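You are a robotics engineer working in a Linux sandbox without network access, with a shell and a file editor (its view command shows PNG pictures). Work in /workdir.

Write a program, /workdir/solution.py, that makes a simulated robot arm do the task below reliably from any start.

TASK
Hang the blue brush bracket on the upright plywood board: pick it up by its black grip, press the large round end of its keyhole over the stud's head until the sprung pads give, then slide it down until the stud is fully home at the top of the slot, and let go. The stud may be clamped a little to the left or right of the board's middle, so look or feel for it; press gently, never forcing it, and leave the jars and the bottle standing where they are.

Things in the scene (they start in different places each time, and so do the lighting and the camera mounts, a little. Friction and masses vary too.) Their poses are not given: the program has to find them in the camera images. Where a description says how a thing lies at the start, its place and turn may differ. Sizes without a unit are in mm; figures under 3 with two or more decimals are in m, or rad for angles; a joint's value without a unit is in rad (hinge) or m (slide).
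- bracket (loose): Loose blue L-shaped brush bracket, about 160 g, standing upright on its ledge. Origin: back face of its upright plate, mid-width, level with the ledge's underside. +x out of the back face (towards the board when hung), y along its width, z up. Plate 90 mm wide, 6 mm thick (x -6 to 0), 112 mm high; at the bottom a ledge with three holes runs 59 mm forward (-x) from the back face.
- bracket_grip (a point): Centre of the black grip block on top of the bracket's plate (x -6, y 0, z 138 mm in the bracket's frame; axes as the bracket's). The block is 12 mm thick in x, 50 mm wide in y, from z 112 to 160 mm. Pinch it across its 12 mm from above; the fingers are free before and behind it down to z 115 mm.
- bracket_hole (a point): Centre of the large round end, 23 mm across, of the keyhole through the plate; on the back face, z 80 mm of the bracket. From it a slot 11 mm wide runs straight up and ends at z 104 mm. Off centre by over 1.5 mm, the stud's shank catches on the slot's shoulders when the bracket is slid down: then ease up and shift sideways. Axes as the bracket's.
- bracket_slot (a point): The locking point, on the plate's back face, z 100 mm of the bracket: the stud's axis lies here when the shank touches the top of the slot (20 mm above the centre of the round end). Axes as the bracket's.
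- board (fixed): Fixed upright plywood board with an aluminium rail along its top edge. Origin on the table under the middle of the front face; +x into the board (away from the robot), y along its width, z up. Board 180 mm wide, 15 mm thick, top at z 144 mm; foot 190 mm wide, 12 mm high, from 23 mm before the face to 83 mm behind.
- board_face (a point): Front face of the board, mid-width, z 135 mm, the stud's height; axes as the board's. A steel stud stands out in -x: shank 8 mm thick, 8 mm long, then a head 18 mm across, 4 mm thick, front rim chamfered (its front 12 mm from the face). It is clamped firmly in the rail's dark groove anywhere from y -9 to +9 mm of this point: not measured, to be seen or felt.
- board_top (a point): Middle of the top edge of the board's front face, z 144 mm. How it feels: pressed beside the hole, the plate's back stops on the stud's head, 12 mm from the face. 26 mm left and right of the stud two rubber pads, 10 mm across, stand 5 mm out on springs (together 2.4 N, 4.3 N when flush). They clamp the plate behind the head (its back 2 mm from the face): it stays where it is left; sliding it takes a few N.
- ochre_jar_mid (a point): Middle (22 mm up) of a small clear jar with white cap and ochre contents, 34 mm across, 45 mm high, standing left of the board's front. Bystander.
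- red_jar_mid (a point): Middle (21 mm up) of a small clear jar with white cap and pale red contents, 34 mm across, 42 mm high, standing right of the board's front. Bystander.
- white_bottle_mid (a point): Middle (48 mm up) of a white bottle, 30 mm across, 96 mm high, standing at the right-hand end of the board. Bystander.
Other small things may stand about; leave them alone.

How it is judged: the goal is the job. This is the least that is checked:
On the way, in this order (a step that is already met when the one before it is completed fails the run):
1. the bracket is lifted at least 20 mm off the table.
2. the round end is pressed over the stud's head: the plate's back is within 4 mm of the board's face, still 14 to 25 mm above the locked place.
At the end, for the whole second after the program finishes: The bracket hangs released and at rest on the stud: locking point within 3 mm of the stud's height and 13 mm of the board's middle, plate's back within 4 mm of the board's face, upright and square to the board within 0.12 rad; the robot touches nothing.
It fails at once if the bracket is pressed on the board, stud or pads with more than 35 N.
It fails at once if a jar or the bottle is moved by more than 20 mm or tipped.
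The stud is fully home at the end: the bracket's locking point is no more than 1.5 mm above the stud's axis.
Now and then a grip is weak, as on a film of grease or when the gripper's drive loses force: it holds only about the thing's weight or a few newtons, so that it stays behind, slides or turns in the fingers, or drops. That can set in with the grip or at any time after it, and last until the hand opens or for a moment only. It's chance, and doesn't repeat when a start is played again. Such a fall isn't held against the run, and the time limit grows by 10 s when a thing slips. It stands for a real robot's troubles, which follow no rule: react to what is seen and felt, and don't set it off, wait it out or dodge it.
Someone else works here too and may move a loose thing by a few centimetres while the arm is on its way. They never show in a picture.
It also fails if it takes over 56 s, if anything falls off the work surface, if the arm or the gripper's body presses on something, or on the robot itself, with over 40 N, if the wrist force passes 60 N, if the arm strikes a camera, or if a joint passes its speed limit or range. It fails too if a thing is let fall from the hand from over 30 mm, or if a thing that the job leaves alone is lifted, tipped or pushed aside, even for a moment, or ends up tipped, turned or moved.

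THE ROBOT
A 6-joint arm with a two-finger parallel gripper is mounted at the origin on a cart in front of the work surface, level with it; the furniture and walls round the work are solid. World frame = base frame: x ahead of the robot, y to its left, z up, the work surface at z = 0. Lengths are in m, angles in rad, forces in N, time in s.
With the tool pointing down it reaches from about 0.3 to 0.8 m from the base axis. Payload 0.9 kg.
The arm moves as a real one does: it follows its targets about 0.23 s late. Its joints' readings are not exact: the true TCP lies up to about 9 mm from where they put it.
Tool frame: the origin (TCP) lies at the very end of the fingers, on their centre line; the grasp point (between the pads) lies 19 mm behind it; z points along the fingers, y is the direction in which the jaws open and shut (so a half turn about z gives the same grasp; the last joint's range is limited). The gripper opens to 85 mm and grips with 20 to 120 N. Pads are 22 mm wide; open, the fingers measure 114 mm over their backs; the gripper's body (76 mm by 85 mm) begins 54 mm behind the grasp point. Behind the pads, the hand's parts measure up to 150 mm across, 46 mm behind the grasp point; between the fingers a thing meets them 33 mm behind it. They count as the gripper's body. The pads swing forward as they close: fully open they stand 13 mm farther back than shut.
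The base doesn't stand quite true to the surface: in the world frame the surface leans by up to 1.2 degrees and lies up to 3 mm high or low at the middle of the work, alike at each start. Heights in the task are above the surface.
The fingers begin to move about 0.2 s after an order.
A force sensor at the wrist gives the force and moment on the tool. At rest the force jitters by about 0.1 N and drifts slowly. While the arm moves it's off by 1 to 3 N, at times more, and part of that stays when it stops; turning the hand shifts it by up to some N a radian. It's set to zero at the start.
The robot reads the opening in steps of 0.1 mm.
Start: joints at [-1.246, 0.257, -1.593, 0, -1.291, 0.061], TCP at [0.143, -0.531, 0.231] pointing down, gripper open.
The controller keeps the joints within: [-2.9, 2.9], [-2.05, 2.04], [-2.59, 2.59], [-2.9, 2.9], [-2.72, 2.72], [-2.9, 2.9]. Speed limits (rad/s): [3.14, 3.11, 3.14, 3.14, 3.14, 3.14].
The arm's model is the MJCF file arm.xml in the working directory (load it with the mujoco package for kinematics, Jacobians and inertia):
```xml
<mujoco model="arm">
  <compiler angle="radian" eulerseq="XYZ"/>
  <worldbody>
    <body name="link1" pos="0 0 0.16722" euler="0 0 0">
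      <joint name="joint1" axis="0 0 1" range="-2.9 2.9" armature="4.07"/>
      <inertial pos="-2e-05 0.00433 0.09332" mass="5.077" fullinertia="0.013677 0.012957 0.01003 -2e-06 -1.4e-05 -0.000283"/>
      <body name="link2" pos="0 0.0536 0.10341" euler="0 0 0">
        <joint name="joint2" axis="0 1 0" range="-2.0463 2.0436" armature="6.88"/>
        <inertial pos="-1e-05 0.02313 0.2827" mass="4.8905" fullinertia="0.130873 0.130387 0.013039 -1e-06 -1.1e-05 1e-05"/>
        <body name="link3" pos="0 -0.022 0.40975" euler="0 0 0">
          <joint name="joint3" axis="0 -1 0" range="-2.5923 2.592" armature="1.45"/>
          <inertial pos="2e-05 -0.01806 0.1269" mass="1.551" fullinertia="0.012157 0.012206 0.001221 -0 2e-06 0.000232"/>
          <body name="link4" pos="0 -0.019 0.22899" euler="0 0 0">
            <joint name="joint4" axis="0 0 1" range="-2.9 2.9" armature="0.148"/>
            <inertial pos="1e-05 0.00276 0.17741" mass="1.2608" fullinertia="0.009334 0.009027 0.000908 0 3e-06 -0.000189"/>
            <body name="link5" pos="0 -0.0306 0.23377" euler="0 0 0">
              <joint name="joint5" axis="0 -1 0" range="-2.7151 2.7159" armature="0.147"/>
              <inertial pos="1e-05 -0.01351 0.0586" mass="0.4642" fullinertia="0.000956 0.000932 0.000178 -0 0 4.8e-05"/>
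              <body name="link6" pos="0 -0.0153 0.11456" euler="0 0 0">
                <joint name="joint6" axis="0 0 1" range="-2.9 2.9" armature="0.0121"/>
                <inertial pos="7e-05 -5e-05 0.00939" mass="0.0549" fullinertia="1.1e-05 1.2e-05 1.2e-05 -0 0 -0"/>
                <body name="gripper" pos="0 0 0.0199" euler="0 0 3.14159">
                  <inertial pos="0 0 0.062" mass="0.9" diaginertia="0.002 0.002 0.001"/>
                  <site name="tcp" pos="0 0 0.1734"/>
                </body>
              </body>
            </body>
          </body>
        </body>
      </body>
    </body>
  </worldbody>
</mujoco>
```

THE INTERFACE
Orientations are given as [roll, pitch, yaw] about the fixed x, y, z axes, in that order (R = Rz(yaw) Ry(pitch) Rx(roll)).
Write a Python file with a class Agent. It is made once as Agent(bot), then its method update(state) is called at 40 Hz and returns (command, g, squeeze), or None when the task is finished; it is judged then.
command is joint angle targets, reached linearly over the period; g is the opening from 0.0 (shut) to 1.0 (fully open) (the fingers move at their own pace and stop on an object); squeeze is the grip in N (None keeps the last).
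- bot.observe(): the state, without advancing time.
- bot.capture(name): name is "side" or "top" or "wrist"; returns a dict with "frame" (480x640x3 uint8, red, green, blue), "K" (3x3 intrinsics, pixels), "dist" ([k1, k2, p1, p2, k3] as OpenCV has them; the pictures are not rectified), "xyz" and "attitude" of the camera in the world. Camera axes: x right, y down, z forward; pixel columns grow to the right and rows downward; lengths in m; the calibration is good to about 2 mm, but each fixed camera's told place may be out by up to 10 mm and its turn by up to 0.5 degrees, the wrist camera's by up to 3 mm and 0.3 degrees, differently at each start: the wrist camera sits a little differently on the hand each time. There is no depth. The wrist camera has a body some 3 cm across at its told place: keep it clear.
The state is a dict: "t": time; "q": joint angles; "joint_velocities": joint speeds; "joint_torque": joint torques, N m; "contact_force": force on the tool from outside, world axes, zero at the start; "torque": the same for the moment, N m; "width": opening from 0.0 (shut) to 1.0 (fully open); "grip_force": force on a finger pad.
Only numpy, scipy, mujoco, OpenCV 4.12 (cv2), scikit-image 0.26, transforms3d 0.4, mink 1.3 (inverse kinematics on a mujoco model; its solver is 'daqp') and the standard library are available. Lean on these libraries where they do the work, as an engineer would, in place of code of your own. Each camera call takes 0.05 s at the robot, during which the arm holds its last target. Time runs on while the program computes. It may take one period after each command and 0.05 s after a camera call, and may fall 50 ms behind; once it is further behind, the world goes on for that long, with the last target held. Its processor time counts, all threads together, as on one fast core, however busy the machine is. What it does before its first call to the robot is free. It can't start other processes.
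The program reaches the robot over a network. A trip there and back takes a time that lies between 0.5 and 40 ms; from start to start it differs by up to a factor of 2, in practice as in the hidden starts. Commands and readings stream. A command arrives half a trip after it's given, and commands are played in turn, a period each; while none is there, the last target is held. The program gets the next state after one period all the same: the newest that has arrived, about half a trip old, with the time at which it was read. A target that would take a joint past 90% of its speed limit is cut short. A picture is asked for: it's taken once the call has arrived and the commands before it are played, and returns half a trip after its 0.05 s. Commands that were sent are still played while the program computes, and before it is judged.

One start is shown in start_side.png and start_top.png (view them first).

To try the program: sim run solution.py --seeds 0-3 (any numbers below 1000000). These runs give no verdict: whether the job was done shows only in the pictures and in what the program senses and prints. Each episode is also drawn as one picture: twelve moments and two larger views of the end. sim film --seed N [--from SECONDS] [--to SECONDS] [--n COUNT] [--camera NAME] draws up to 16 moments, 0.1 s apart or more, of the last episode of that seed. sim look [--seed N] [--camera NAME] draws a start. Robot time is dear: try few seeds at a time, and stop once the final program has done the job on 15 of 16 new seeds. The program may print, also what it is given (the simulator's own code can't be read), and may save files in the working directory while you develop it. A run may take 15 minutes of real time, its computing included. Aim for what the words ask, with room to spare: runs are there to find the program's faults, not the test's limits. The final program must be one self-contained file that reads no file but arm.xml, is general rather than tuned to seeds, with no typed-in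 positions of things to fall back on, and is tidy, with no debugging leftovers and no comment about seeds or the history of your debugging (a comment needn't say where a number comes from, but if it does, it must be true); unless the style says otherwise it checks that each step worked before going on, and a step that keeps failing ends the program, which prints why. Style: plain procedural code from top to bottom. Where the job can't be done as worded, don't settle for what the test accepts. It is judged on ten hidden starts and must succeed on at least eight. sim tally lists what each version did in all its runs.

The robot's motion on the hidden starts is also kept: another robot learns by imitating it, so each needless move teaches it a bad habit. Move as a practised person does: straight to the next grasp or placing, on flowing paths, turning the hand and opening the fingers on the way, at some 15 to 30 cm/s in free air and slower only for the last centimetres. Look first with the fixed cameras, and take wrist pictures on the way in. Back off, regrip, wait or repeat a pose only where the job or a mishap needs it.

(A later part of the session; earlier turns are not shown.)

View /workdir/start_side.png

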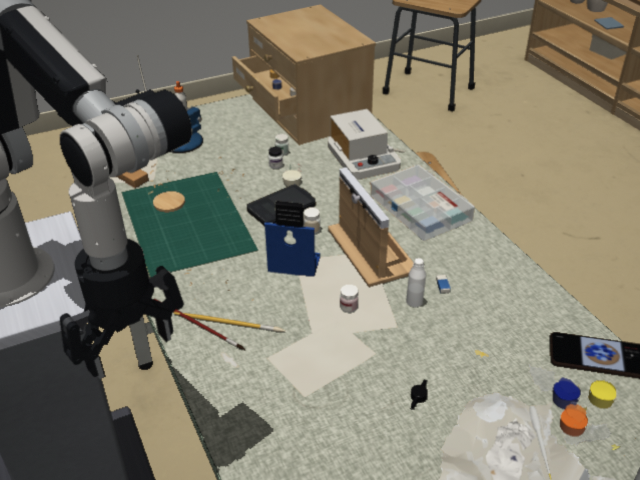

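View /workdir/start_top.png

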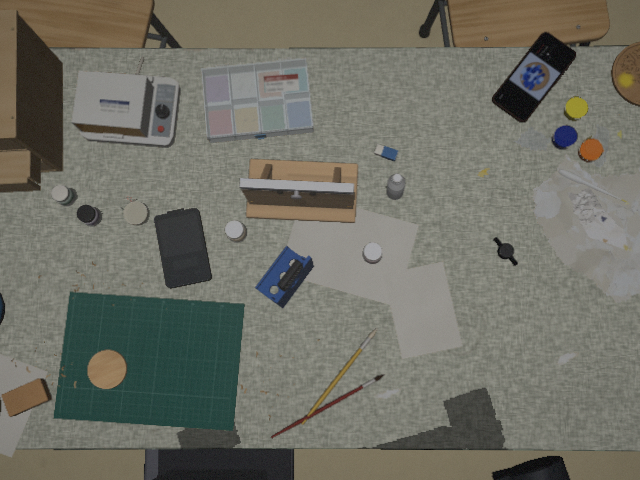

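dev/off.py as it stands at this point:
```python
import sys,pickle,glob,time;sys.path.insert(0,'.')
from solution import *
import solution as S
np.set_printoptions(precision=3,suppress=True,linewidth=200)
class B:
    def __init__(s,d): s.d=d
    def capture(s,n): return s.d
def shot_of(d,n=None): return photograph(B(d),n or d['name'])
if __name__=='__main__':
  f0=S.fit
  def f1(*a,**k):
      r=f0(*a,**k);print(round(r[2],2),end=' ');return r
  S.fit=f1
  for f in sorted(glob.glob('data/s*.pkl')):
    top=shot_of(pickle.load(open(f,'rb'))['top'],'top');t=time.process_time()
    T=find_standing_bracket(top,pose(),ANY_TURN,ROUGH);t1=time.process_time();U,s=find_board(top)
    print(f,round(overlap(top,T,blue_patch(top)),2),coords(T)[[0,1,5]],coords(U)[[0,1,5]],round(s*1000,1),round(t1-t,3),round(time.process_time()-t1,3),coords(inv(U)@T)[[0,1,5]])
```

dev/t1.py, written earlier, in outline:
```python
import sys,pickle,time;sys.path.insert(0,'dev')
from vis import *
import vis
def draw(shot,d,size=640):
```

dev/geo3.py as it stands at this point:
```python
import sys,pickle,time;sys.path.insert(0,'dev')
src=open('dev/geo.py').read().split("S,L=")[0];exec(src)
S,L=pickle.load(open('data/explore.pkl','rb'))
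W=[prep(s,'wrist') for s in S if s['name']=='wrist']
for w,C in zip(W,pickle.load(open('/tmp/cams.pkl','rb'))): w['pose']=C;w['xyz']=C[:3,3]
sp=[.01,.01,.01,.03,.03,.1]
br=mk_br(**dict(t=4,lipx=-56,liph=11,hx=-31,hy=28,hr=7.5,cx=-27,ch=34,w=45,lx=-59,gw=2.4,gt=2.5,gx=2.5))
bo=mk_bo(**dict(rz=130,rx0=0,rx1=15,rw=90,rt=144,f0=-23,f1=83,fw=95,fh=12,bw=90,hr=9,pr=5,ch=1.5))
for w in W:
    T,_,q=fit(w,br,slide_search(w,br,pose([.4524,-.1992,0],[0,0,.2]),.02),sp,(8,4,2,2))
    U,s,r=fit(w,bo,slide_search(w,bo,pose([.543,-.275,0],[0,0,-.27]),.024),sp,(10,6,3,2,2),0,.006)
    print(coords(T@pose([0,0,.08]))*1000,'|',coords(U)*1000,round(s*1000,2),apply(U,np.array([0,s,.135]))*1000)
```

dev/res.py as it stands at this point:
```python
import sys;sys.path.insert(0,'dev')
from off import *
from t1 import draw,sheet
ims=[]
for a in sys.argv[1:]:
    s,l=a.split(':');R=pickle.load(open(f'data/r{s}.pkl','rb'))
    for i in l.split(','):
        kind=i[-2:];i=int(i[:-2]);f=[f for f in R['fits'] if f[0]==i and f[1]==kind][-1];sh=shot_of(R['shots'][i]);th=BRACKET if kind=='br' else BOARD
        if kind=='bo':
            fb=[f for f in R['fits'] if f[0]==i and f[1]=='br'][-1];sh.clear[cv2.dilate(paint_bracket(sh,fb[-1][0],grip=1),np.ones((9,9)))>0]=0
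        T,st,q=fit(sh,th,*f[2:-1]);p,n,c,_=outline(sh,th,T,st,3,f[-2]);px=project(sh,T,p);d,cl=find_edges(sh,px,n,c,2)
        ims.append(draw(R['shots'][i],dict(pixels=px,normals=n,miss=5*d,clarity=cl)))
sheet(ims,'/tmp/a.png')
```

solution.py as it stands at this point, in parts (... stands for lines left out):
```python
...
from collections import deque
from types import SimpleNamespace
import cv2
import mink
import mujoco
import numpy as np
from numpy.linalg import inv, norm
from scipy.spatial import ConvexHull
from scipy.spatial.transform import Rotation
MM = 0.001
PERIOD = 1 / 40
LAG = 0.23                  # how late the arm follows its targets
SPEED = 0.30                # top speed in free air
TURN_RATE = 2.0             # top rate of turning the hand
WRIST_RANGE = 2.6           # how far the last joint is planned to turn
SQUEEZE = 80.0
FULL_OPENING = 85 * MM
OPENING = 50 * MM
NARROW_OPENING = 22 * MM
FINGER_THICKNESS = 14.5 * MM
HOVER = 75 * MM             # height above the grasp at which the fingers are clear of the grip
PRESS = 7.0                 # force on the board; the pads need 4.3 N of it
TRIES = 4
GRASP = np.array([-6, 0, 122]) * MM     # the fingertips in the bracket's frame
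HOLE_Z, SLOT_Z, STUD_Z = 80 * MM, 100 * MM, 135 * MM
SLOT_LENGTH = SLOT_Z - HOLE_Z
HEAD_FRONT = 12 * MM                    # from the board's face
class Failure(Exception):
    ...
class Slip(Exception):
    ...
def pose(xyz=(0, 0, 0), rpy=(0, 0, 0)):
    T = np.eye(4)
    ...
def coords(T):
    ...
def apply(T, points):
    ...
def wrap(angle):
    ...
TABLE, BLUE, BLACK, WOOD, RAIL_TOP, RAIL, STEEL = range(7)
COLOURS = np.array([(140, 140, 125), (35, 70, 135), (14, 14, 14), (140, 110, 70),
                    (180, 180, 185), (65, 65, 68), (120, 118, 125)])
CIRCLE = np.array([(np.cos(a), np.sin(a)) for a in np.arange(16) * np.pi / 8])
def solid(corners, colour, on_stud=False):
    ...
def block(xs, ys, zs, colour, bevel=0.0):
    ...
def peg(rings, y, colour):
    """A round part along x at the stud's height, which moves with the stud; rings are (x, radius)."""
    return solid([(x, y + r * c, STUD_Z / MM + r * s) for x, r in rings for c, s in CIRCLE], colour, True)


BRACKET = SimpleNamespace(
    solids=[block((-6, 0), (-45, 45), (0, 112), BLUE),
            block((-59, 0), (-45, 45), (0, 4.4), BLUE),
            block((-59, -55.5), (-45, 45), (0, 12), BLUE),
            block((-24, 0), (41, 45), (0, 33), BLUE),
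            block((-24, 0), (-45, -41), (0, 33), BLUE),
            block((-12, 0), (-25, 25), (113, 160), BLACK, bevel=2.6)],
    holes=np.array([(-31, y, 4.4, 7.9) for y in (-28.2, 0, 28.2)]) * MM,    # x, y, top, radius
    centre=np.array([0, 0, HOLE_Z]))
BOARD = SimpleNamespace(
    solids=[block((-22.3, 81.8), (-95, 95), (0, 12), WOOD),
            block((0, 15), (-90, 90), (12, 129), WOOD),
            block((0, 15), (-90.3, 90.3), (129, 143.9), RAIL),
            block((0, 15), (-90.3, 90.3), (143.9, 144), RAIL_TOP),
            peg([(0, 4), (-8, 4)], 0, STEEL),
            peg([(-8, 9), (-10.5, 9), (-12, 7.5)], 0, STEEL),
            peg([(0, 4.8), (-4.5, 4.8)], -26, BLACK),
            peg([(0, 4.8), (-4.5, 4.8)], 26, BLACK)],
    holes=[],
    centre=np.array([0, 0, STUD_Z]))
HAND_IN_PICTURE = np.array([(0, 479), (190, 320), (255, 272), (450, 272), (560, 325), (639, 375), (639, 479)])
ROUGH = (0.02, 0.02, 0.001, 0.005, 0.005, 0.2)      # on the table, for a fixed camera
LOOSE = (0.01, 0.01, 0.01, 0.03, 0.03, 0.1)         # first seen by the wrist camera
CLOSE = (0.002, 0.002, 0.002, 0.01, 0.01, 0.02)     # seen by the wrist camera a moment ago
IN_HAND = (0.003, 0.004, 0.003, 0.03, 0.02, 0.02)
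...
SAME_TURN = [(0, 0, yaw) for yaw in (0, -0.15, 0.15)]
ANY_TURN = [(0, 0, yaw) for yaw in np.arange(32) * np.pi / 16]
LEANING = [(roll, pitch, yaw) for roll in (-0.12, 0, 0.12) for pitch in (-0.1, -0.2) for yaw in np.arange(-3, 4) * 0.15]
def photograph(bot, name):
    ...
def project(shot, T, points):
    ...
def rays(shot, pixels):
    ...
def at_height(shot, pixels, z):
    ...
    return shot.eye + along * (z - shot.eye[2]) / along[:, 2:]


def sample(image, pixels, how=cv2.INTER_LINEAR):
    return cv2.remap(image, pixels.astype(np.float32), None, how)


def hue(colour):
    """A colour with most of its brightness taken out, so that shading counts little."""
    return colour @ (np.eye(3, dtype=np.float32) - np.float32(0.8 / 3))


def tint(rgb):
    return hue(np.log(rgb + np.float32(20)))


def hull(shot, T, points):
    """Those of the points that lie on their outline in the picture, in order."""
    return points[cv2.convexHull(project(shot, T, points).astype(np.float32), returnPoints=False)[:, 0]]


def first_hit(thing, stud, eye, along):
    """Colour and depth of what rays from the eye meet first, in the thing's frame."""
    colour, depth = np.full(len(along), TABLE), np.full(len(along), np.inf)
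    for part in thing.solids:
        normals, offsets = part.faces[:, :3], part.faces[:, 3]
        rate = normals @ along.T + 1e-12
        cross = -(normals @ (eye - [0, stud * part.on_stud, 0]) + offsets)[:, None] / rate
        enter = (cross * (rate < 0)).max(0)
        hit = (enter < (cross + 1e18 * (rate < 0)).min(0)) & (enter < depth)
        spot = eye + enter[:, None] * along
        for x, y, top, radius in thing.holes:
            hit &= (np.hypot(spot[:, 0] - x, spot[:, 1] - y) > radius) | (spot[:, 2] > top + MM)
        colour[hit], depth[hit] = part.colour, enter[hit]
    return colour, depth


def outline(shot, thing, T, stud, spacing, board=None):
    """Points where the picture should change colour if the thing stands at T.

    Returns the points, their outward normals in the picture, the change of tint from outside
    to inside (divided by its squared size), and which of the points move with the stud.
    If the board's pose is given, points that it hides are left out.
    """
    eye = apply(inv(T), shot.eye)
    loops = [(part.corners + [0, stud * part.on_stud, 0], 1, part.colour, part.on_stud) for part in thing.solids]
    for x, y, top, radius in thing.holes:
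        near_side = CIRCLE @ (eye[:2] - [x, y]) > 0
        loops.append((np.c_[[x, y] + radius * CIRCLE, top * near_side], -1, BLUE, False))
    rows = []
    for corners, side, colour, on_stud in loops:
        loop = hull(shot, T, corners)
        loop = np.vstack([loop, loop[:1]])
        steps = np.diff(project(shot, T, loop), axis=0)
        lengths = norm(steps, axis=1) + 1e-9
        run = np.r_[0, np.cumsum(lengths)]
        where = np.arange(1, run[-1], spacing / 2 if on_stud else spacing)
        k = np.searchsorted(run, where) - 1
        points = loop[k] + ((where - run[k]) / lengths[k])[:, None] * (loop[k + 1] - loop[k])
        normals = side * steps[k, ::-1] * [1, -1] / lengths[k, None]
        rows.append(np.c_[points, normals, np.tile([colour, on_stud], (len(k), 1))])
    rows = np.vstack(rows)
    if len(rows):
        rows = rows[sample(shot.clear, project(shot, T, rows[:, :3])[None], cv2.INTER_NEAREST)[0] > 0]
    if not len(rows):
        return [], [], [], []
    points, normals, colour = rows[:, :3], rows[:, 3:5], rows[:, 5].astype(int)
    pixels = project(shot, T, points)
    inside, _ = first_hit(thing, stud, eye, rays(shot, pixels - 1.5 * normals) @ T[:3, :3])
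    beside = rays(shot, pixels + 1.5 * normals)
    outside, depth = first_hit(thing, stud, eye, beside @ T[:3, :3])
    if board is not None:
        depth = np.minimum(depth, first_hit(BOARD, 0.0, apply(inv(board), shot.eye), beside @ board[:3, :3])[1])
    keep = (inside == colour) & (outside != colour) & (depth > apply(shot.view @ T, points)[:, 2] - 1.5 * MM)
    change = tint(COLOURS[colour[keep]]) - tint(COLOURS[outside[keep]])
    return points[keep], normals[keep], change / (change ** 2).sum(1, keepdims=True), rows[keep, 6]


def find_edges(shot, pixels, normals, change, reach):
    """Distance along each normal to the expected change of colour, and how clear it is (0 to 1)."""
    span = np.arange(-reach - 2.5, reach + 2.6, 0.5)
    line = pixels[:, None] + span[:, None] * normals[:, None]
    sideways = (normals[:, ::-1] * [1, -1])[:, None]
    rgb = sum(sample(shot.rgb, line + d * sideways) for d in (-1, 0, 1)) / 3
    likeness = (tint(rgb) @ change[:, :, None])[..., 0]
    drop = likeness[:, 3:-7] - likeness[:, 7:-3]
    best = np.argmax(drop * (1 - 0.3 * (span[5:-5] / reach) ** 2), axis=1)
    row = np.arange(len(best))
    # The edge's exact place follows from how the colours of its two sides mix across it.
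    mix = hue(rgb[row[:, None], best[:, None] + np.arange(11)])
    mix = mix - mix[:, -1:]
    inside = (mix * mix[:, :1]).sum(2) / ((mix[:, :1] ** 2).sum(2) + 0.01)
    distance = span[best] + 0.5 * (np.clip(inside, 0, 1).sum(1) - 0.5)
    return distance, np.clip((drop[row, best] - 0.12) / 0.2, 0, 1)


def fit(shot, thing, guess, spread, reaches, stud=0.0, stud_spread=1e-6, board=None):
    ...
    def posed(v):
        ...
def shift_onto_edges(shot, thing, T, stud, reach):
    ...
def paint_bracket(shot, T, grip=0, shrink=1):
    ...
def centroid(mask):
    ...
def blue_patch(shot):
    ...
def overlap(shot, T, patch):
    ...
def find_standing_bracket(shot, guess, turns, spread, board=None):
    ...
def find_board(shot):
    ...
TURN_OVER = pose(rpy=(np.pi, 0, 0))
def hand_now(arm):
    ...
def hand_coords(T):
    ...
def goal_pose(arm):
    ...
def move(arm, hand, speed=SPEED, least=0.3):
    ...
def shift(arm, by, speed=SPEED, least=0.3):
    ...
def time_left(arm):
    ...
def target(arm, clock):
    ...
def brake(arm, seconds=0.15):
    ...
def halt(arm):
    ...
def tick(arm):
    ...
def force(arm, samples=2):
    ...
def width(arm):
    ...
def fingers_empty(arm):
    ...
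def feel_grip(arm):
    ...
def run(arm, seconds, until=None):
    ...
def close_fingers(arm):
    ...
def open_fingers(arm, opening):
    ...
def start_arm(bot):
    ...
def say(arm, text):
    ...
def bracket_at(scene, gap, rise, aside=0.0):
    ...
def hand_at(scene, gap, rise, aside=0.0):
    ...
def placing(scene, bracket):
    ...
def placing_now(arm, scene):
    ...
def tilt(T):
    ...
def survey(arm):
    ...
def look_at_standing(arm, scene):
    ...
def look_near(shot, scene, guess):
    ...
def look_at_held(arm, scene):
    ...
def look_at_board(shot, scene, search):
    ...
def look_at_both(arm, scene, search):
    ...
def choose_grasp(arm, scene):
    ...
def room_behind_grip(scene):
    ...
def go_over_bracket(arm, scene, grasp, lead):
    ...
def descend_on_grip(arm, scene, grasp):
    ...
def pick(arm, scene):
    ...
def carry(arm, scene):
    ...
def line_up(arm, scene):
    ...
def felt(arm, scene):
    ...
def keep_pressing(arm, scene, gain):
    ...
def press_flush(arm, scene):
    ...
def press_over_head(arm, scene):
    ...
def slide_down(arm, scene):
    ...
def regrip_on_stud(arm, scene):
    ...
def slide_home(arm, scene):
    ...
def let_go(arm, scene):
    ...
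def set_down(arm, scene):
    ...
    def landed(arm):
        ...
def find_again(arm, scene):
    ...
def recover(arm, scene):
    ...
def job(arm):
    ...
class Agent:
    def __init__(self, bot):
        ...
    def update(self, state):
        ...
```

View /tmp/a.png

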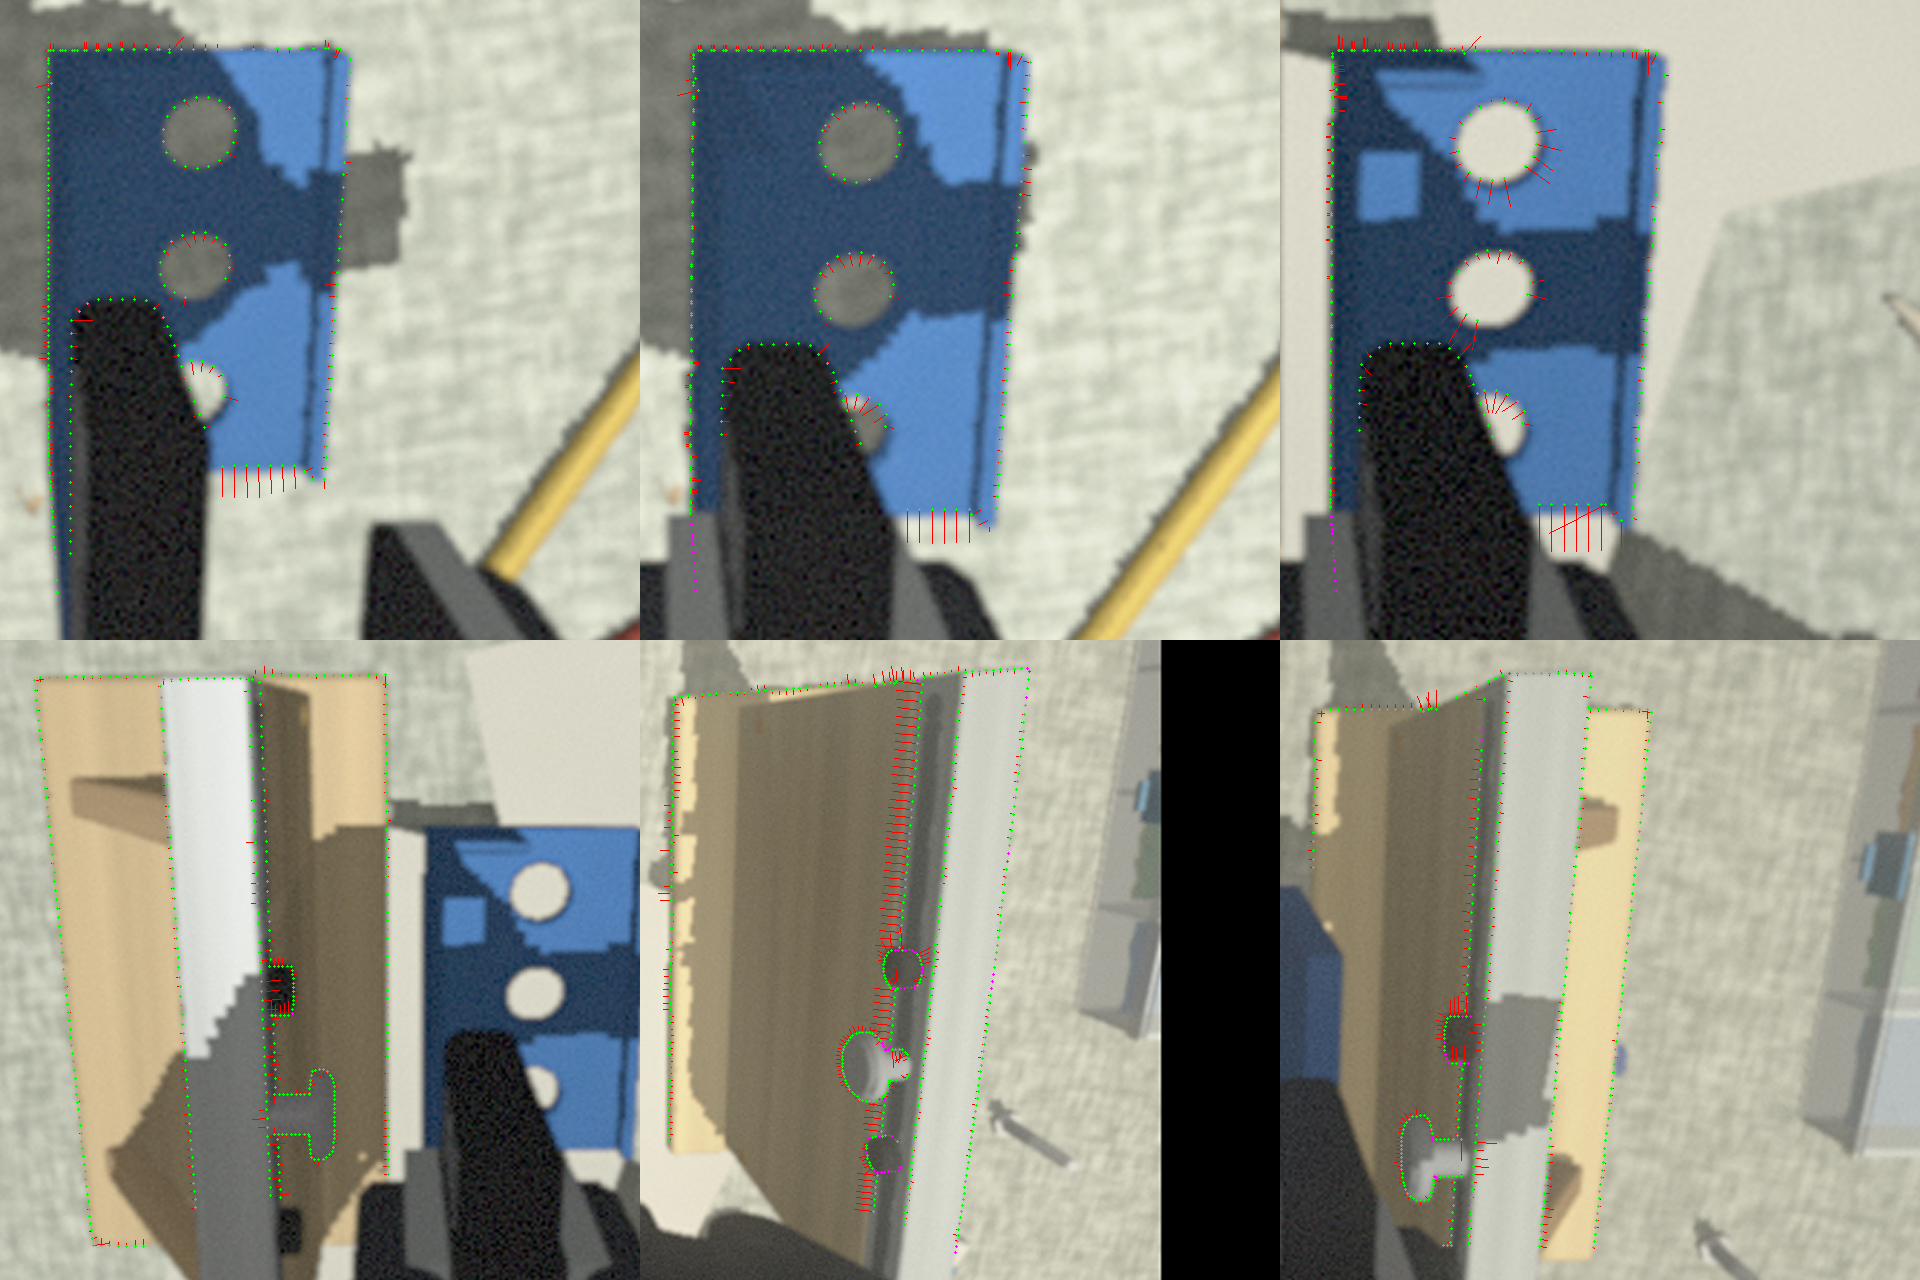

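```bash
cd /workdir; python - <<'E'
s=open('solution.py').read()
a=s.index("    # The edge's exact place follows");b=s.index("    distance = span[best]")
s=s[:a]+'''    # The edge's exact place follows from how the colours of its two sides mix across it. A fourth,
    # constant channel lets brightness decide where the two differ little in hue.
    mix = rgb[row[:, None], best[:, None] + np.arange(11)].astype(float)
    mix = np.dstack([mix, np.broadcast_to(LAM[0] * mix.mean((1, 2))[:, None] + 1, mix.shape[:2])])
    sides = mix[:, [0, -1]]
    shares = np.linalg.solve(sides @ sides.mT + 1e-3 * np.eye(2), sides @ mix.mT)
    inside = shares[:, 0] / np.maximum(shares.sum(1), 0.1)
'''+s[b:]
s=s.replace("CIRCLE = ","LAM=[0.5]\nCIRCLE = ")
s=s.replace('''def hue(colour):
    """A colour with most of its brightness taken out, so that shading counts little."""
    return colour @ (np.eye(3, dtype=np.float32) - np.float32(0.8 / 3))


def tint(rgb):
    return hue(np.log(rgb + np.float32(20)))
''','''def tint(rgb):
    """Log colour with most of the brightness taken out, so that shadows count little."""
    return np.log(rgb + np.float32(20)) @ (np.eye(3, dtype=np.float32) - np.float32(0.8 / 3))
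''')
s=s.replace("""    change = tint(COLOURS[colour[keep]])""","""    keep &= (colour != RAIL) & (outside != RAIL) | (colour != WOOD) & (outside != WOOD)    # moves with the light
    change = tint(COLOURS[colour[keep]])""")
s=s.replace("(12, 129), WOOD","(12, 127), WOOD").replace("(129, 143.9)","(127, 143.9)")
open('solution.py','w').write(s)
E
cat > dev/geo6.py <<'E'
import sys;sys.path.insert(0,'dev')
from off import *
from scipy.optimize import minimize
def mk_br(t,lipx,liph,hx,hy,hr,cx,ch,w,lx,gr,gb):
    return SimpleNamespace(
        solids=[block((-6, 0), (-45, 45), (0, 112), BLUE),block((lx, 0), (-w, w), (0, t), BLUE),block((lx, lipx), (-w, w), (0, liph), BLUE),
                block((cx, 0), (41, 45), (0, ch), BLUE),block((cx, 0), (-45, -41), (0, ch), BLUE),block((-12,0),(-25,25),(gb,160),BLACK,gr)],
        holes=np.array([[hx, y, t, hr] for y in (-hy, 0, hy)])*MM, centre=np.array([0, 0, 80]) * MM)
def mk_bo(rx0,rx1,rw,f0,f1,fw,fh,hr,pr,pl,sr):
    return SimpleNamespace(solids=[block((f0, f1), (-fw, fw), (0, fh), WOOD),block((0, 15), (-90, 90), (12, 127), WOOD),
            block((rx0, rx1), (-rw, rw), (127, 143.9), RAIL),block((rx0, rx1), (-rw, rw), (143.9, 144), RAIL_TOP),
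            peg([(0, sr), (-8, sr)], 0, STEEL),peg([(-8, hr), (-10.5, hr), (-12, hr-1.5)], 0, STEEL),
            peg([(0, pr), (-pl, pr)], -26, BLACK),peg([(0, pr), (-pl, pr)], 26, BLACK)],holes=[], centre=np.array([0, 0, 135]) * MM)
SS,L=pickle.load(open('data/explore.pkl','rb'))
W=[shot_of(s) for s in SS if s['name']=='wrist']
for w,C in zip(W,pickle.load(open('/tmp/cams.pkl','rb'))):
    c0=np.array([.56,-.275,0]);C[:3,3]=c0+1.0083*(C[:3,3]-c0);w.camera=C;w.view=inv(C);w.eye=C[:3,3]
S.LAM[0]=float(sys.argv[2])
if sys.argv[1]=='br':
    mk=mk_br;p=dict(t=6,lipx=-56,liph=12,hx=-31,hy=28,hr=8,cx=-24,ch=33,w=45,lx=-59,gr=2.6,gb=113.5,X=451.3,Y=-203.6,A=203,X2=463.7,Y2=-202.1,A2=186);idx=(2,3,4,6,7,8,9,10,11,12);ctr=.08;ss=1e-6
else:
    mk=mk_bo;p=dict(rx0=0,rx1=15,rw=90,f0=-23,f1=82,fw=95,fh=12,hr=9,pr=4.8,pl=4.6,sr=4,X=559.3,Y=-277.1,A=-254.3,S=2.3);idx=(2,3,7,8,9,10,11,12);ctr=.135;ss=.006
def TT(p,i):
    k='2' if 'X2' in p and i<5 else ''
    return pose([p['X'+k]*MM,p['Y'+k]*MM,0],[0,0,p['A'+k]*MM])
G=lambda p:mk(**{k:v for k,v in p.items() if k[0].islower()})
def cost(p):
    th=G(p);c=0
    for i in idx:
        T=TT(p,i);pt,n,ch,st=outline(W[i],th,T,p.get('S',0)*MM,2.);d,cl=find_edges(W[i],project(W[i],T,pt),n,ch,2.5)
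        c+=np.sum(cl*np.log1p((d/.8)**2))/cl.sum()
    return c/len(idx)
for it in range(3):
    for k in p:
        h=(.4,.3,.2)[it]*(3 if k in('liph','cx','t','gb','A','A2','ch') else .5 if k[0].isupper() else 1)
        p[k]=round(min([p[k]+h*j for j in(-2,-1,0,1,2)],key=lambda v:cost({**p,k:v})),2)
print(sys.argv,round(cost(p),3),p)
E=[]
for i in idx:
    T=TT(p,i);U,s,q=fit(W[i],G(p),T,LOOSE,(4,2.5,2),p.get('S',0)*MM,ss)
    E.append(coords(inv(T@pose([0,p.get('S',0)*MM,ctr]))@U@pose([0,s,ctr]))*1000)
print(np.array(E).T[:3].round(1))
E
export OMP_NUM_THREADS=1 OPENBLAS_NUM_THREADS=1; rm /tmp/g_*; for k in br bo; do for g in 0.2 0.5 1.5 5; do python dev/geo6.py $k $g > /tmp/g_$k$g.txt & done; wait; done; cat /tmp/g_*; python -c "import numpy;print(numpy.__version__)"
```

```text
['dev/geo6.py', 'bo', '0.2'] 0.217 {'rx0': 0.0, 'rx1': 15.0, 'rw': 90.6, 'f0': -21.9, 'f1': 81.6, 'fw': 95.2, 'fh': 11.8, 'hr': 9.0, 'pr': 4.8, 'pl': 4.5, 'sr': 4.0, 'X': 559.45, 'Y': -276.95, 'A': -254.3, 'S': 2.1}
[[-0.1  0.2  0.5 -0.3 -0.6 -0.1  0.7  0. ]
 [ 0.   0.1  0.8  0.2 -0.3 -0.1 -1.  -0.6]
 [-0.1 -0.3 -0.9  0.6  1.7 -0.  -0.8 -0.1]]
['dev/geo6.py', 'bo', '0.5'] 0.216 {'rx0': 0.0, 'rx1': 15.0, 'rw': 90.4, 'f0': -22.1, 'f1': 81.6, 'fw': 95.2, 'fh': 12.1, 'hr': 9.0, 'pr': 5.0, 'pl': 4.3, 'sr': 3.8, 'X': 559.4, 'Y': -277.0, 'A': -254.3, 'S': 2.1}
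[[ 0.   0.1  0.6 -0.1 -0.4 -0.   0.9  0.2]
 [ 0.1  0.1  1.   0.5  0.  -0.1 -1.  -0.7]
 [-0.4 -0.2 -0.9  0.1  1.2 -0.5 -1.1 -0.4]]
['dev/geo6.py', 'bo', '1.5'] 0.243 {'rx0': 0.0, 'rx1': 15.0, 'rw': 90.4, 'f0': -22.6, 'f1': 82.0, 'fw': 95.3, 'fh': 11.4, 'hr': 9.0, 'pr': 4.8, 'pl': 4.4, 'sr': 3.9, 'X': 559.3, 'Y': -277.1, 'A': -253.7, 'S': 2.2}
[[ 0.   0.4  0.7 -0.  -0.2 -0.1  1.   0.2]
 [ 0.1  0.2  1.1  0.6  0.5 -0.  -1.1 -0.7]
 [-0.3 -0.6 -1.1 -0.   0.3  0.1 -1.2 -0.4]]
['dev/geo6.py', 'bo', '5'] 0.254 {'rx0': 0.0, 'rx1': 14.8, 'rw': 90.4, 'f0': -23.0, 'f1': 82.0, 'fw': 95.3, 'fh': 11.7, 'hr': 8.8, 'pr': 4.8, 'pl': 4.4, 'sr': 3.7, 'X': 559.4, 'Y': -277.1, 'A': -254.3, 'S': 2.3}
[[-0.1 -0.3  0.2 -0.2 -0.2 -0.1  0.4  0.1]
 [-0.1 -0.1  0.6  0.5  0.4 -0.2 -0.9 -0.7]
 [-0.1  0.6 -0.2  0.3  0.3  0.3 -0.3  0. ]]
['dev/geo6.py', 'br', '0.2'] 0.213 {'t': 4.8, 'lipx': -55.6, 'liph': 12.0, 'hx': -31.0, 'hy': 28.3, 'hr': 8.0, 'cx': -23.4, 'ch': 33.9, 'w': 45.2, 'lx': -59.0, 'gr': 2.8, 'gb': 113.5, 'X': 451.3, 'Y': -203.6, 'A': 203.6, 'X2': 463.7, 'Y2': -202.1, 'A2': 187.8}
[[ 0.1  0.1  0.2 -0.   0.3  0.5  1.2 -0.5  0.  -0.1]
 [ 0.  -0.1 -0.3  0.2 -0.3 -0.   0.2  0.3 -0.2 -0.1]
 [-0.3 -0.4 -0.1 -1.6 -0.3 -2.6 -3.4 -2.  -0.7  0.5]]
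['dev/geo6.py', 'br', '0.5'] 0.181 {'t': 4.8, 'lipx': -55.4, 'liph': 12.0, 'hx': -31.0, 'hy': 28.3, 'hr': 7.8, 'cx': -23.4, 'ch': 33.9, 'w': 45.2, 'lx': -58.8, 'gr': 2.8, 'gb': 113.5, 'X': 451.3, 'Y': -203.6, 'A': 203.6, 'X2': 463.7, 'Y2': -202.2, 'A2': 186.0}
[[ 0.1  0.1  0.2  0.1  0.2  0.6  0.4 -0.4  0.1  0. ]
 [-0.  -0.2 -0.3 -0.  -0.5 -0.1  0.1  0.1 -0.2 -0.2]
 [ 0.3  0.3  0.4 -0.4  0.3 -1.4 -1.6 -1.3 -0.   0.5]]
['dev/geo6.py', 'br', '1.5'] 0.152 {'t': 4.2, 'lipx': -55.9, 'liph': 12.0, 'hx': -31.0, 'hy': 28.3, 'hr': 7.6, 'cx': -23.4, 'ch': 33.0, 'w': 45.4, 'lx': -58.7, 'gr': 2.6, 'gb': 113.5, 'X': 451.3, 'Y': -203.6, 'A': 204.2, 'X2': 463.7, 'Y2': -202.2, 'A2': 186.6}
[[ 0.2  0.1  0.2  0.2  0.2  0.8  0.3 -0.4  0.1  0. ]
 [-0.2 -0.2 -0.3 -0.1 -0.8 -0.6 -0.7  0.1 -0.2 -0.2]
 [ 0.7  0.4  0.8 -0.1  0.8 -0.7 -1.5 -1.2  0.1  0.4]]
['dev/geo6.py', 'br', '5'] 0.156 {'t': 4.2, 'lipx': -55.2, 'liph': 12.0, 'hx': -31.0, 'hy': 28.3, 'hr': 7.4, 'cx': -23.4, 'ch': 33.6, 'w': 45.4, 'lx': -58.7, 'gr': 2.6, 'gb': 113.5, 'X': 451.4, 'Y': -203.65, 'A': 204.2, 'X2': 463.8, 'Y2': -202.35, 'A2': 183.9}
[[ 0.1  0.1  0.2  0.1  0.1  0.8  0.1 -0.5  0.1 -0.1]
 [-0.2 -0.1 -0.2 -0.1 -0.9 -0.9 -1.   0.1 -0.2 -0.1]
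 [ 1.1  0.4  0.8  0.1  0.5 -0.4 -1.3 -1.1  0.1  0.4]]
2.3.5
```

```bash
cd /workdir; python - <<'E'
s=open('dev/geo6.py').read()
s=s.replace("def mk_br(t,","def mk_br(ht,hb,t,").replace("[[hx, y, t, hr] for","[[hx, y, ht, hr] for").replace("return SimpleNamespace(\n        solids=[block((-6","S.HB[0]=hb*MM\n    return SimpleNamespace(\n        solids=[block((-6").replace("p=dict(t=6,","p=dict(t=7,ht=5,hb=0,").replace("'cx','t',","'cx','t','ht','hb',")
open('dev/geo6.py','w').write(s)
s=open('solution.py').read()
s=s.replace("top * near_side]","np.where(near_side,top,HB[0])]").replace("LAM=[0.5]","LAM=[0.5];HB=[0.]").replace("spot[:, 2] > top + MM","spot[:, 2] > 10 * MM")
open('solution.py','w').write(s)
E
export OMP_NUM_THREADS=1 OPENBLAS_NUM_THREADS=1; rm /tmp/g_*; for k in br; do for g in 0.5 0.8 1.5 5; do python dev/geo6.py $k $g > /tmp/g_$k$g.txt & done; wait; done; cat /tmp/g_*
```

```text
['dev/geo6.py', 'br', '0.5'] 0.173 {'t': 4.6, 'ht': 5.0, 'hb': 0.9, 'lipx': -55.8, 'liph': 12.0, 'hx': -31.0, 'hy': 28.2, 'hr': 7.8, 'cx': -23.1, 'ch': 34.2, 'w': 45.1, 'lx': -58.8, 'gr': 2.8, 'gb': 113.5, 'X': 451.3, 'Y': -203.6, 'A': 203.6, 'X2': 463.7, 'Y2': -202.25, 'A2': 186.6}
[[ 0.2  0.1  0.2  0.1  0.2  1.2  0.4 -0.3  0.1  0. ]
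 [-0.1 -0.2 -0.3 -0.1 -0.8 -0.8 -0.9  0.1 -0.2 -0.2]
 [ 0.8  0.5  0.6 -0.4  0.5 -1.8 -2.1 -1.1  0.1  0.6]]
['dev/geo6.py', 'br', '0.8'] 0.162 {'t': 4.6, 'ht': 5.6, 'hb': -0.3, 'lipx': -55.6, 'liph': 12.6, 'hx': -31.0, 'hy': 28.1, 'hr': 8.0, 'cx': -23.4, 'ch': 33.9, 'w': 45.1, 'lx': -58.7, 'gr': 2.6, 'gb': 113.5, 'X': 451.3, 'Y': -203.7, 'A': 203.0, 'X2': 463.7, 'Y2': -202.25, 'A2': 186.9}
[[ 0.2  0.2  0.2  0.1  0.2  1.1  0.3 -0.5  0.1  0. ]
 [-0.2 -0.2 -0.3  0.  -0.8 -0.9 -1.   0.3 -0.1 -0.1]
 [ 0.8  0.6  0.6 -0.6  0.7 -1.6 -2.2 -1.6 -0.2  0.4]]
['dev/geo6.py', 'br', '1.5'] 0.152 {'t': 5.2, 'ht': 5.9, 'hb': -1.8, 'lipx': -56.0, 'liph': 12.9, 'hx': -31.0, 'hy': 28.0, 'hr': 8.0, 'cx': -23.4, 'ch': 33.6, 'w': 45.2, 'lx': -58.6, 'gr': 2.6, 'gb': 113.5, 'X': 451.3, 'Y': -203.7, 'A': 203.9, 'X2': 463.85, 'Y2': -202.4, 'A2': 183.6}
[[ 0.   0.   0.1  0.2  0.2  0.8  0.1 -0.5  0.2  0. ]
 [-0.  -0.  -0.1 -0.  -0.7 -0.5 -0.8  0.3 -0.1 -0.1]
 [ 0.9  0.4  0.6 -0.3  0.4 -1.  -2.1 -1.8 -0.1  0.4]]
['dev/geo6.py', 'br', '5'] 0.163 {'t': 4.3, 'ht': 6.2, 'hb': -3.3, 'lipx': -55.2, 'liph': 12.0, 'hx': -31.0, 'hy': 28.0, 'hr': 7.8, 'cx': -23.4, 'ch': 33.6, 'w': 45.4, 'lx': -58.7, 'gr': 2.6, 'gb': 113.5, 'X': 451.4, 'Y': -203.75, 'A': 203.6, 'X2': 463.8, 'Y2': -202.3, 'A2': 186.0}
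[[ 0.1  0.1  0.1  0.1  0.1  0.9  0.2 -0.4  0.1 -0. ]
 [-0.3 -0.2 -0.3  0.  -0.9 -0.5 -1.2  0.2 -0.1 -0. ]
 [ 1.3  0.5  0.8 -0.1  0.4 -0.  -1.5 -1.1  0.1  0.4]]
```

```bash
cd /workdir; cat > dev/dbg.py <<'E'
import sys;sys.argv=['x','br','1.0']
exec(open('dev/geo6.py').read().split("for it in range(3)")[0])
from t1 import draw,sheet
p.update(t=7,ht=5.5,hb=0,hr=8,lipx=-56,cx=-23.4,ch=33.6)
ims=[]
for i in (3,4,6,7,9,10):
    T=TT(p,i);pt,n,ch,st=outline(W[i],G(p),T,0,2.);px=project(W[i],T,pt);d,cl=find_edges(W[i],px,n,ch,2.5)
    ims.append(draw({'frame':W[i].rgb},dict(pixels=px,normals=n,miss=5*d,clarity=cl)))
sheet(ims,'/tmp/a.png')
for t in (4,5,6,7,8): print(t,cost({**p,'t':t}))
E
python dev/dbg.py
```

View /tmp/a.png

```text
4 0.19734076115807936
5 0.19784087405967588
6 0.20250192336691844
7 0.22028589800481962
8 0.22407571758351055
```

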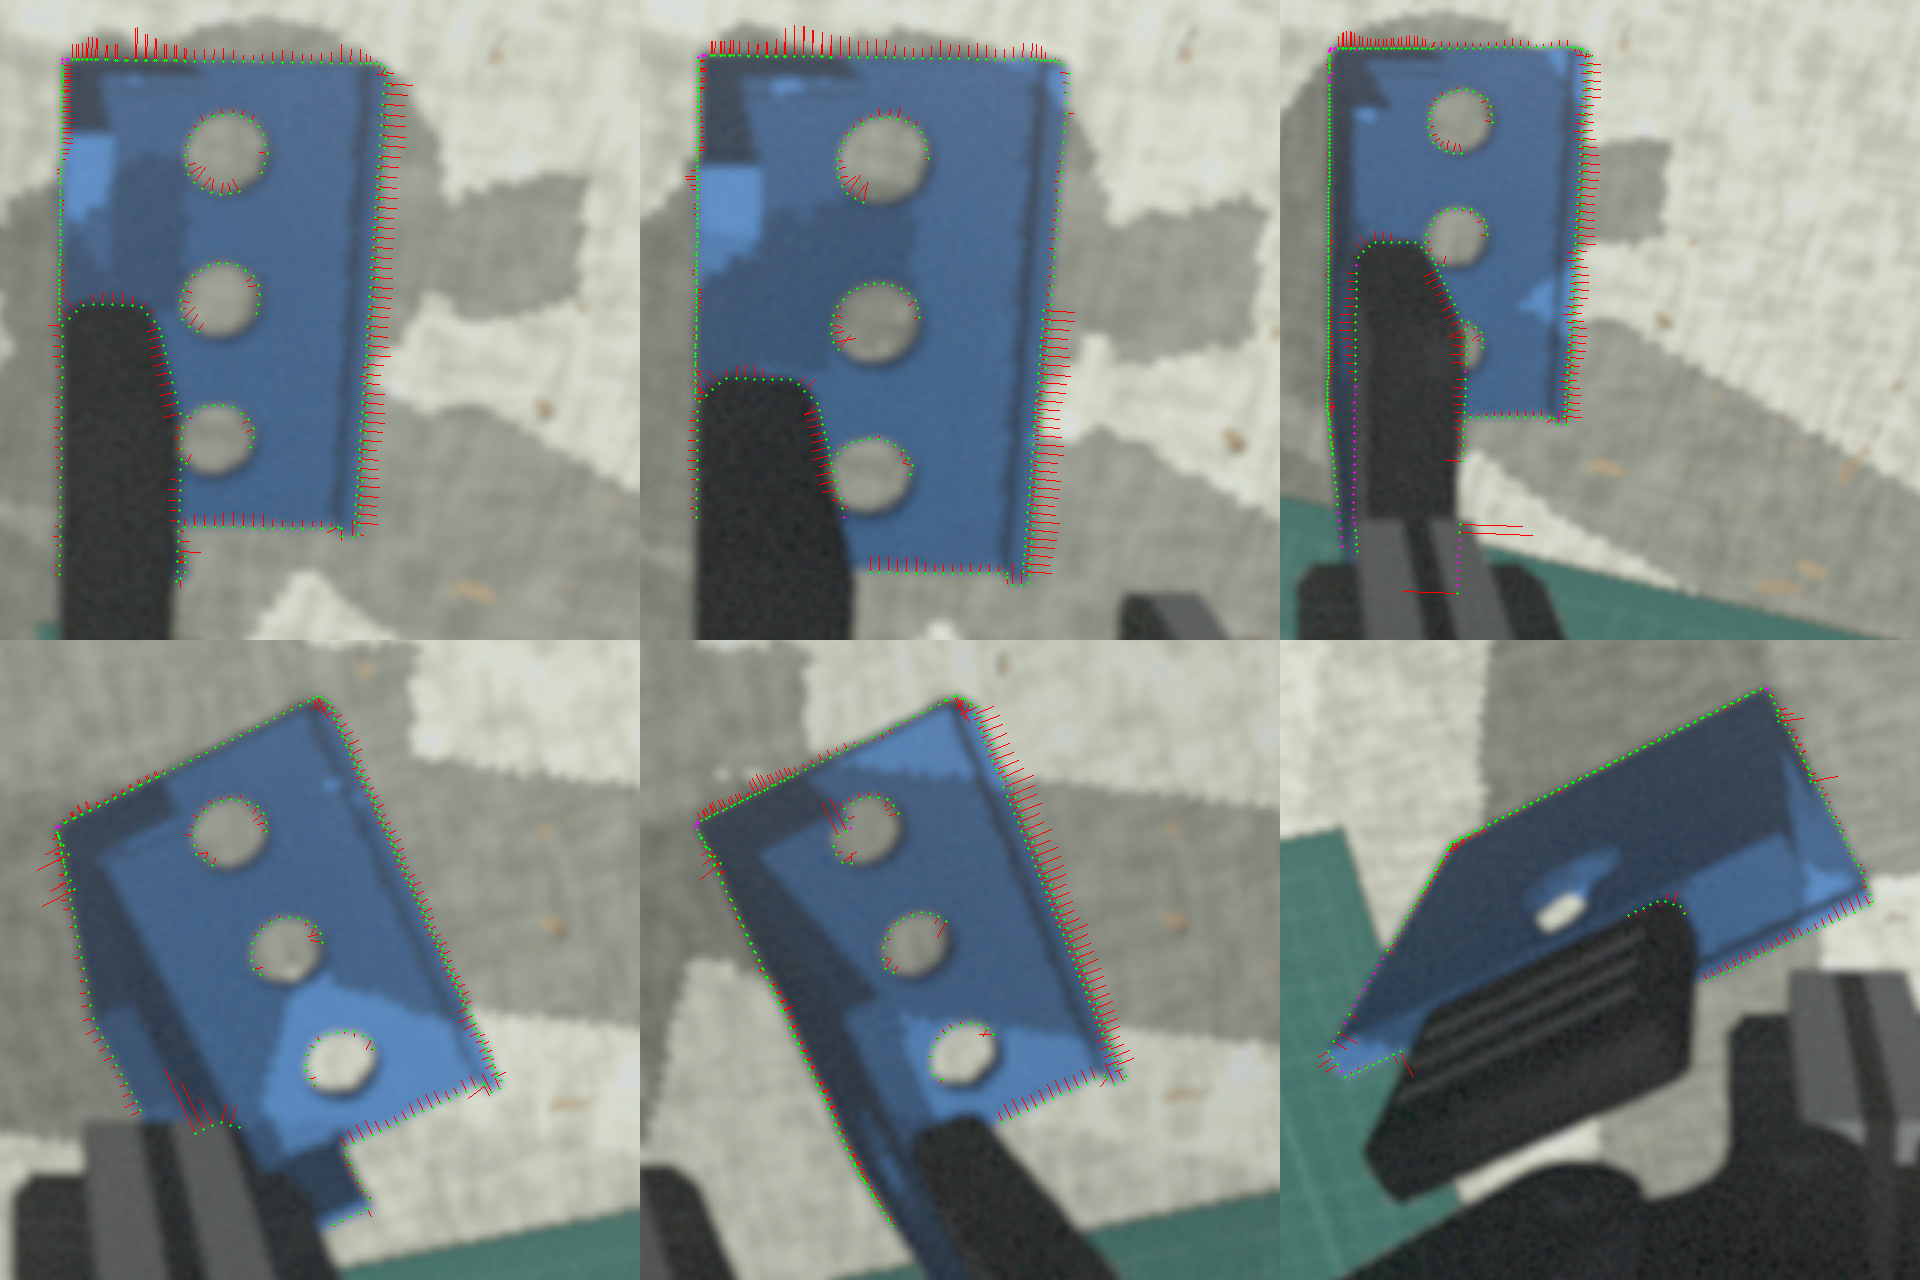

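```bash
cd /workdir; sed -i 's/beside = rays(shot, pixels + 1.5 \* normals)/beside = rays(shot, pixels + 0.15 * normals)/' solution.py
sed -i 's/p=dict(t=7,ht=5,hb=0,/p=dict(t=6,ht=6,hb=0,/' dev/geo6.py
export OMP_NUM_THREADS=1 OPENBLAS_NUM_THREADS=1; rm /tmp/g_*; for k in br bo; do for g in 0.4 0.8 1.5 5; do python dev/geo6.py $k $g > /tmp/g_$k$g.txt & done; wait; done; cat /tmp/g_*
```

```text
['dev/geo6.py', 'bo', '0.4'] 0.283 {'rx0': 0.2, 'rx1': 15.0, 'rw': 90.4, 'f0': -21.9, 'f1': 81.6, 'fw': 95.0, 'fh': 12.1, 'hr': 9.0, 'pr': 4.8, 'pl': 4.5, 'sr': 3.7, 'X': 559.3, 'Y': -277.1, 'A': -254.3, 'S': 2.3}
[[-0.1  0.   0.3 -0.3 -0.6 -0.2  0.5 -0. ]
 [-0.   0.   0.6  0.2 -0.4 -0.2 -0.8 -0.5]
 [ 0.1  0.  -0.4  0.7  1.8  0.6 -0.4  0.1]]
['dev/geo6.py', 'bo', '0.8'] 0.284 {'rx0': 0.2, 'rx1': 15.0, 'rw': 90.4, 'f0': -22.2, 'f1': 81.6, 'fw': 95.0, 'fh': 12.2, 'hr': 9.0, 'pr': 4.8, 'pl': 4.5, 'sr': 3.8, 'X': 559.3, 'Y': -277.0, 'A': -254.3, 'S': 2.1}
[[-0.   0.1  0.4 -0.2 -0.5 -0.2  0.6  0.1]
 [ 0.1  0.1  0.8  0.5  0.  -0.  -0.8 -0.5]
 [-0.1 -0.2 -0.6  0.3  1.3  0.5 -0.7 -0.1]]
['dev/geo6.py', 'bo', '1.5'] 0.296 {'rx0': 0.2, 'rx1': 15.0, 'rw': 90.4, 'f0': -22.6, 'f1': 82.0, 'fw': 95.3, 'fh': 11.4, 'hr': 8.8, 'pr': 4.8, 'pl': 4.5, 'sr': 3.6, 'X': 559.3, 'Y': -277.0, 'A': -253.7, 'S': 2.2}
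[[-0.   0.1  0.4 -0.2 -0.4 -0.2  0.6  0. ]
 [-0.   0.   0.8  0.4  0.1 -0.1 -0.9 -0.6]
 [-0.2 -0.2 -0.6  0.3  0.7  0.4 -0.7 -0. ]]
['dev/geo6.py', 'bo', '5'] 0.328 {'rx0': 0.2, 'rx1': 14.8, 'rw': 90.4, 'f0': -23.0, 'f1': 82.0, 'fw': 95.2, 'fh': 11.7, 'hr': 8.8, 'pr': 4.8, 'pl': 4.4, 'sr': 3.6, 'X': 559.3, 'Y': -277.1, 'A': -253.7, 'S': 2.3}
[[-0.1 -0.3 -0.  -0.3 -0.3 -0.2  0.1 -0.1]
 [-0.1 -0.1  0.3  0.3  0.2 -0.1 -0.7 -0.5]
 [ 0.1  0.8  0.3  0.6  0.6  0.4  0.1  0.4]]
['dev/geo6.py', 'br', '0.4'] 0.131 {'t': 6.0, 'ht': 6.0, 'hb': 0.3, 'lipx': -55.5, 'liph': 10.8, 'hx': -31.0, 'hy': 28.1, 'hr': 8.0, 'cx': -22.8, 'ch': 34.5, 'w': 45.0, 'lx': -59.0, 'gr': 2.6, 'gb': 113.5, 'X': 451.3, 'Y': -203.7, 'A': 204.2, 'X2': 463.7, 'Y2': -202.3, 'A2': 187.2}
[[ 0.1  0.2  0.2  0.1  0.2  1.1  0.5 -0.1  0.1 -0.1]
 [ 0.2 -0.1 -0.2  0.1 -0.1  0.2  0.1 -0.  -0.1 -0. ]
 [-0.2  0.2  0.5 -0.4 -0.7 -2.2 -1.7 -0.3 -0.1  0.2]]
['dev/geo6.py', 'br', '0.8'] 0.113 {'t': 6.0, 'ht': 6.0, 'hb': -0.6, 'lipx': -55.6, 'liph': 10.8, 'hx': -31.0, 'hy': 28.2, 'hr': 8.0, 'cx': -22.8, 'ch': 33.6, 'w': 45.0, 'lx': -59.0, 'gr': 2.6, 'gb': 113.5, 'X': 451.3, 'Y': -203.8, 'A': 203.0, 'X2': 463.7, 'Y2': -202.3, 'A2': 188.1}
[[ 0.1  0.2  0.2  0.2  0.3  0.9  0.4 -0.1  0.2  0. ]
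 [ 0.2 -0.2 -0.3  0.1 -0.2  0.1 -0.1  0.   0.   0. ]
 [-0.2  0.4  0.6 -0.1 -0.4 -0.7 -1.5 -0.3  0.1  0.3]]
['dev/geo6.py', 'br', '1.5'] 0.116 {'t': 5.1, 'ht': 6.0, 'hb': -2.7, 'lipx': -55.3, 'liph': 10.8, 'hx': -31.0, 'hy': 28.2, 'hr': 8.0, 'cx': -23.4, 'ch': 33.9, 'w': 45.2, 'lx': -59.0, 'gr': 2.6, 'gb': 113.5, 'X': 451.3, 'Y': -203.6, 'A': 205.4, 'X2': 463.7, 'Y2': -202.15, 'A2': 188.1}
[[ 0.1  0.1  0.2  0.2  0.2  0.7  0.1 -0.2  0.2 -0. ]
 [-0.  -0.2 -0.3 -0.1 -0.5 -0.4 -0.6 -0.1 -0.2 -0.1]
 [-0.2  0.2  0.5 -0.2 -0.3 -1.2 -1.4 -0.6  0.   0.3]]
['dev/geo6.py', 'br', '5'] 0.114 {'t': 5.1, 'ht': 4.8, 'hb': -3.0, 'lipx': -55.4, 'liph': 10.5, 'hx': -31.0, 'hy': 28.2, 'hr': 7.7, 'cx': -23.4, 'ch': 33.6, 'w': 45.4, 'lx': -59.0, 'gr': 2.8, 'gb': 113.5, 'X': 451.3, 'Y': -203.65, 'A': 203.9, 'X2': 463.7, 'Y2': -202.2, 'A2': 187.2}
[[ 0.1  0.1  0.2  0.2  0.2  0.9  0.1 -0.2  0.2  0.1]
 [ 0.  -0.1 -0.3 -0.  -0.3  0.1 -0.1  0.1 -0.2 -0.1]
 [-0.2 -0.1  0.4 -0.3 -0.5 -0.8 -0.9 -0.5  0.2  0.7]]
```

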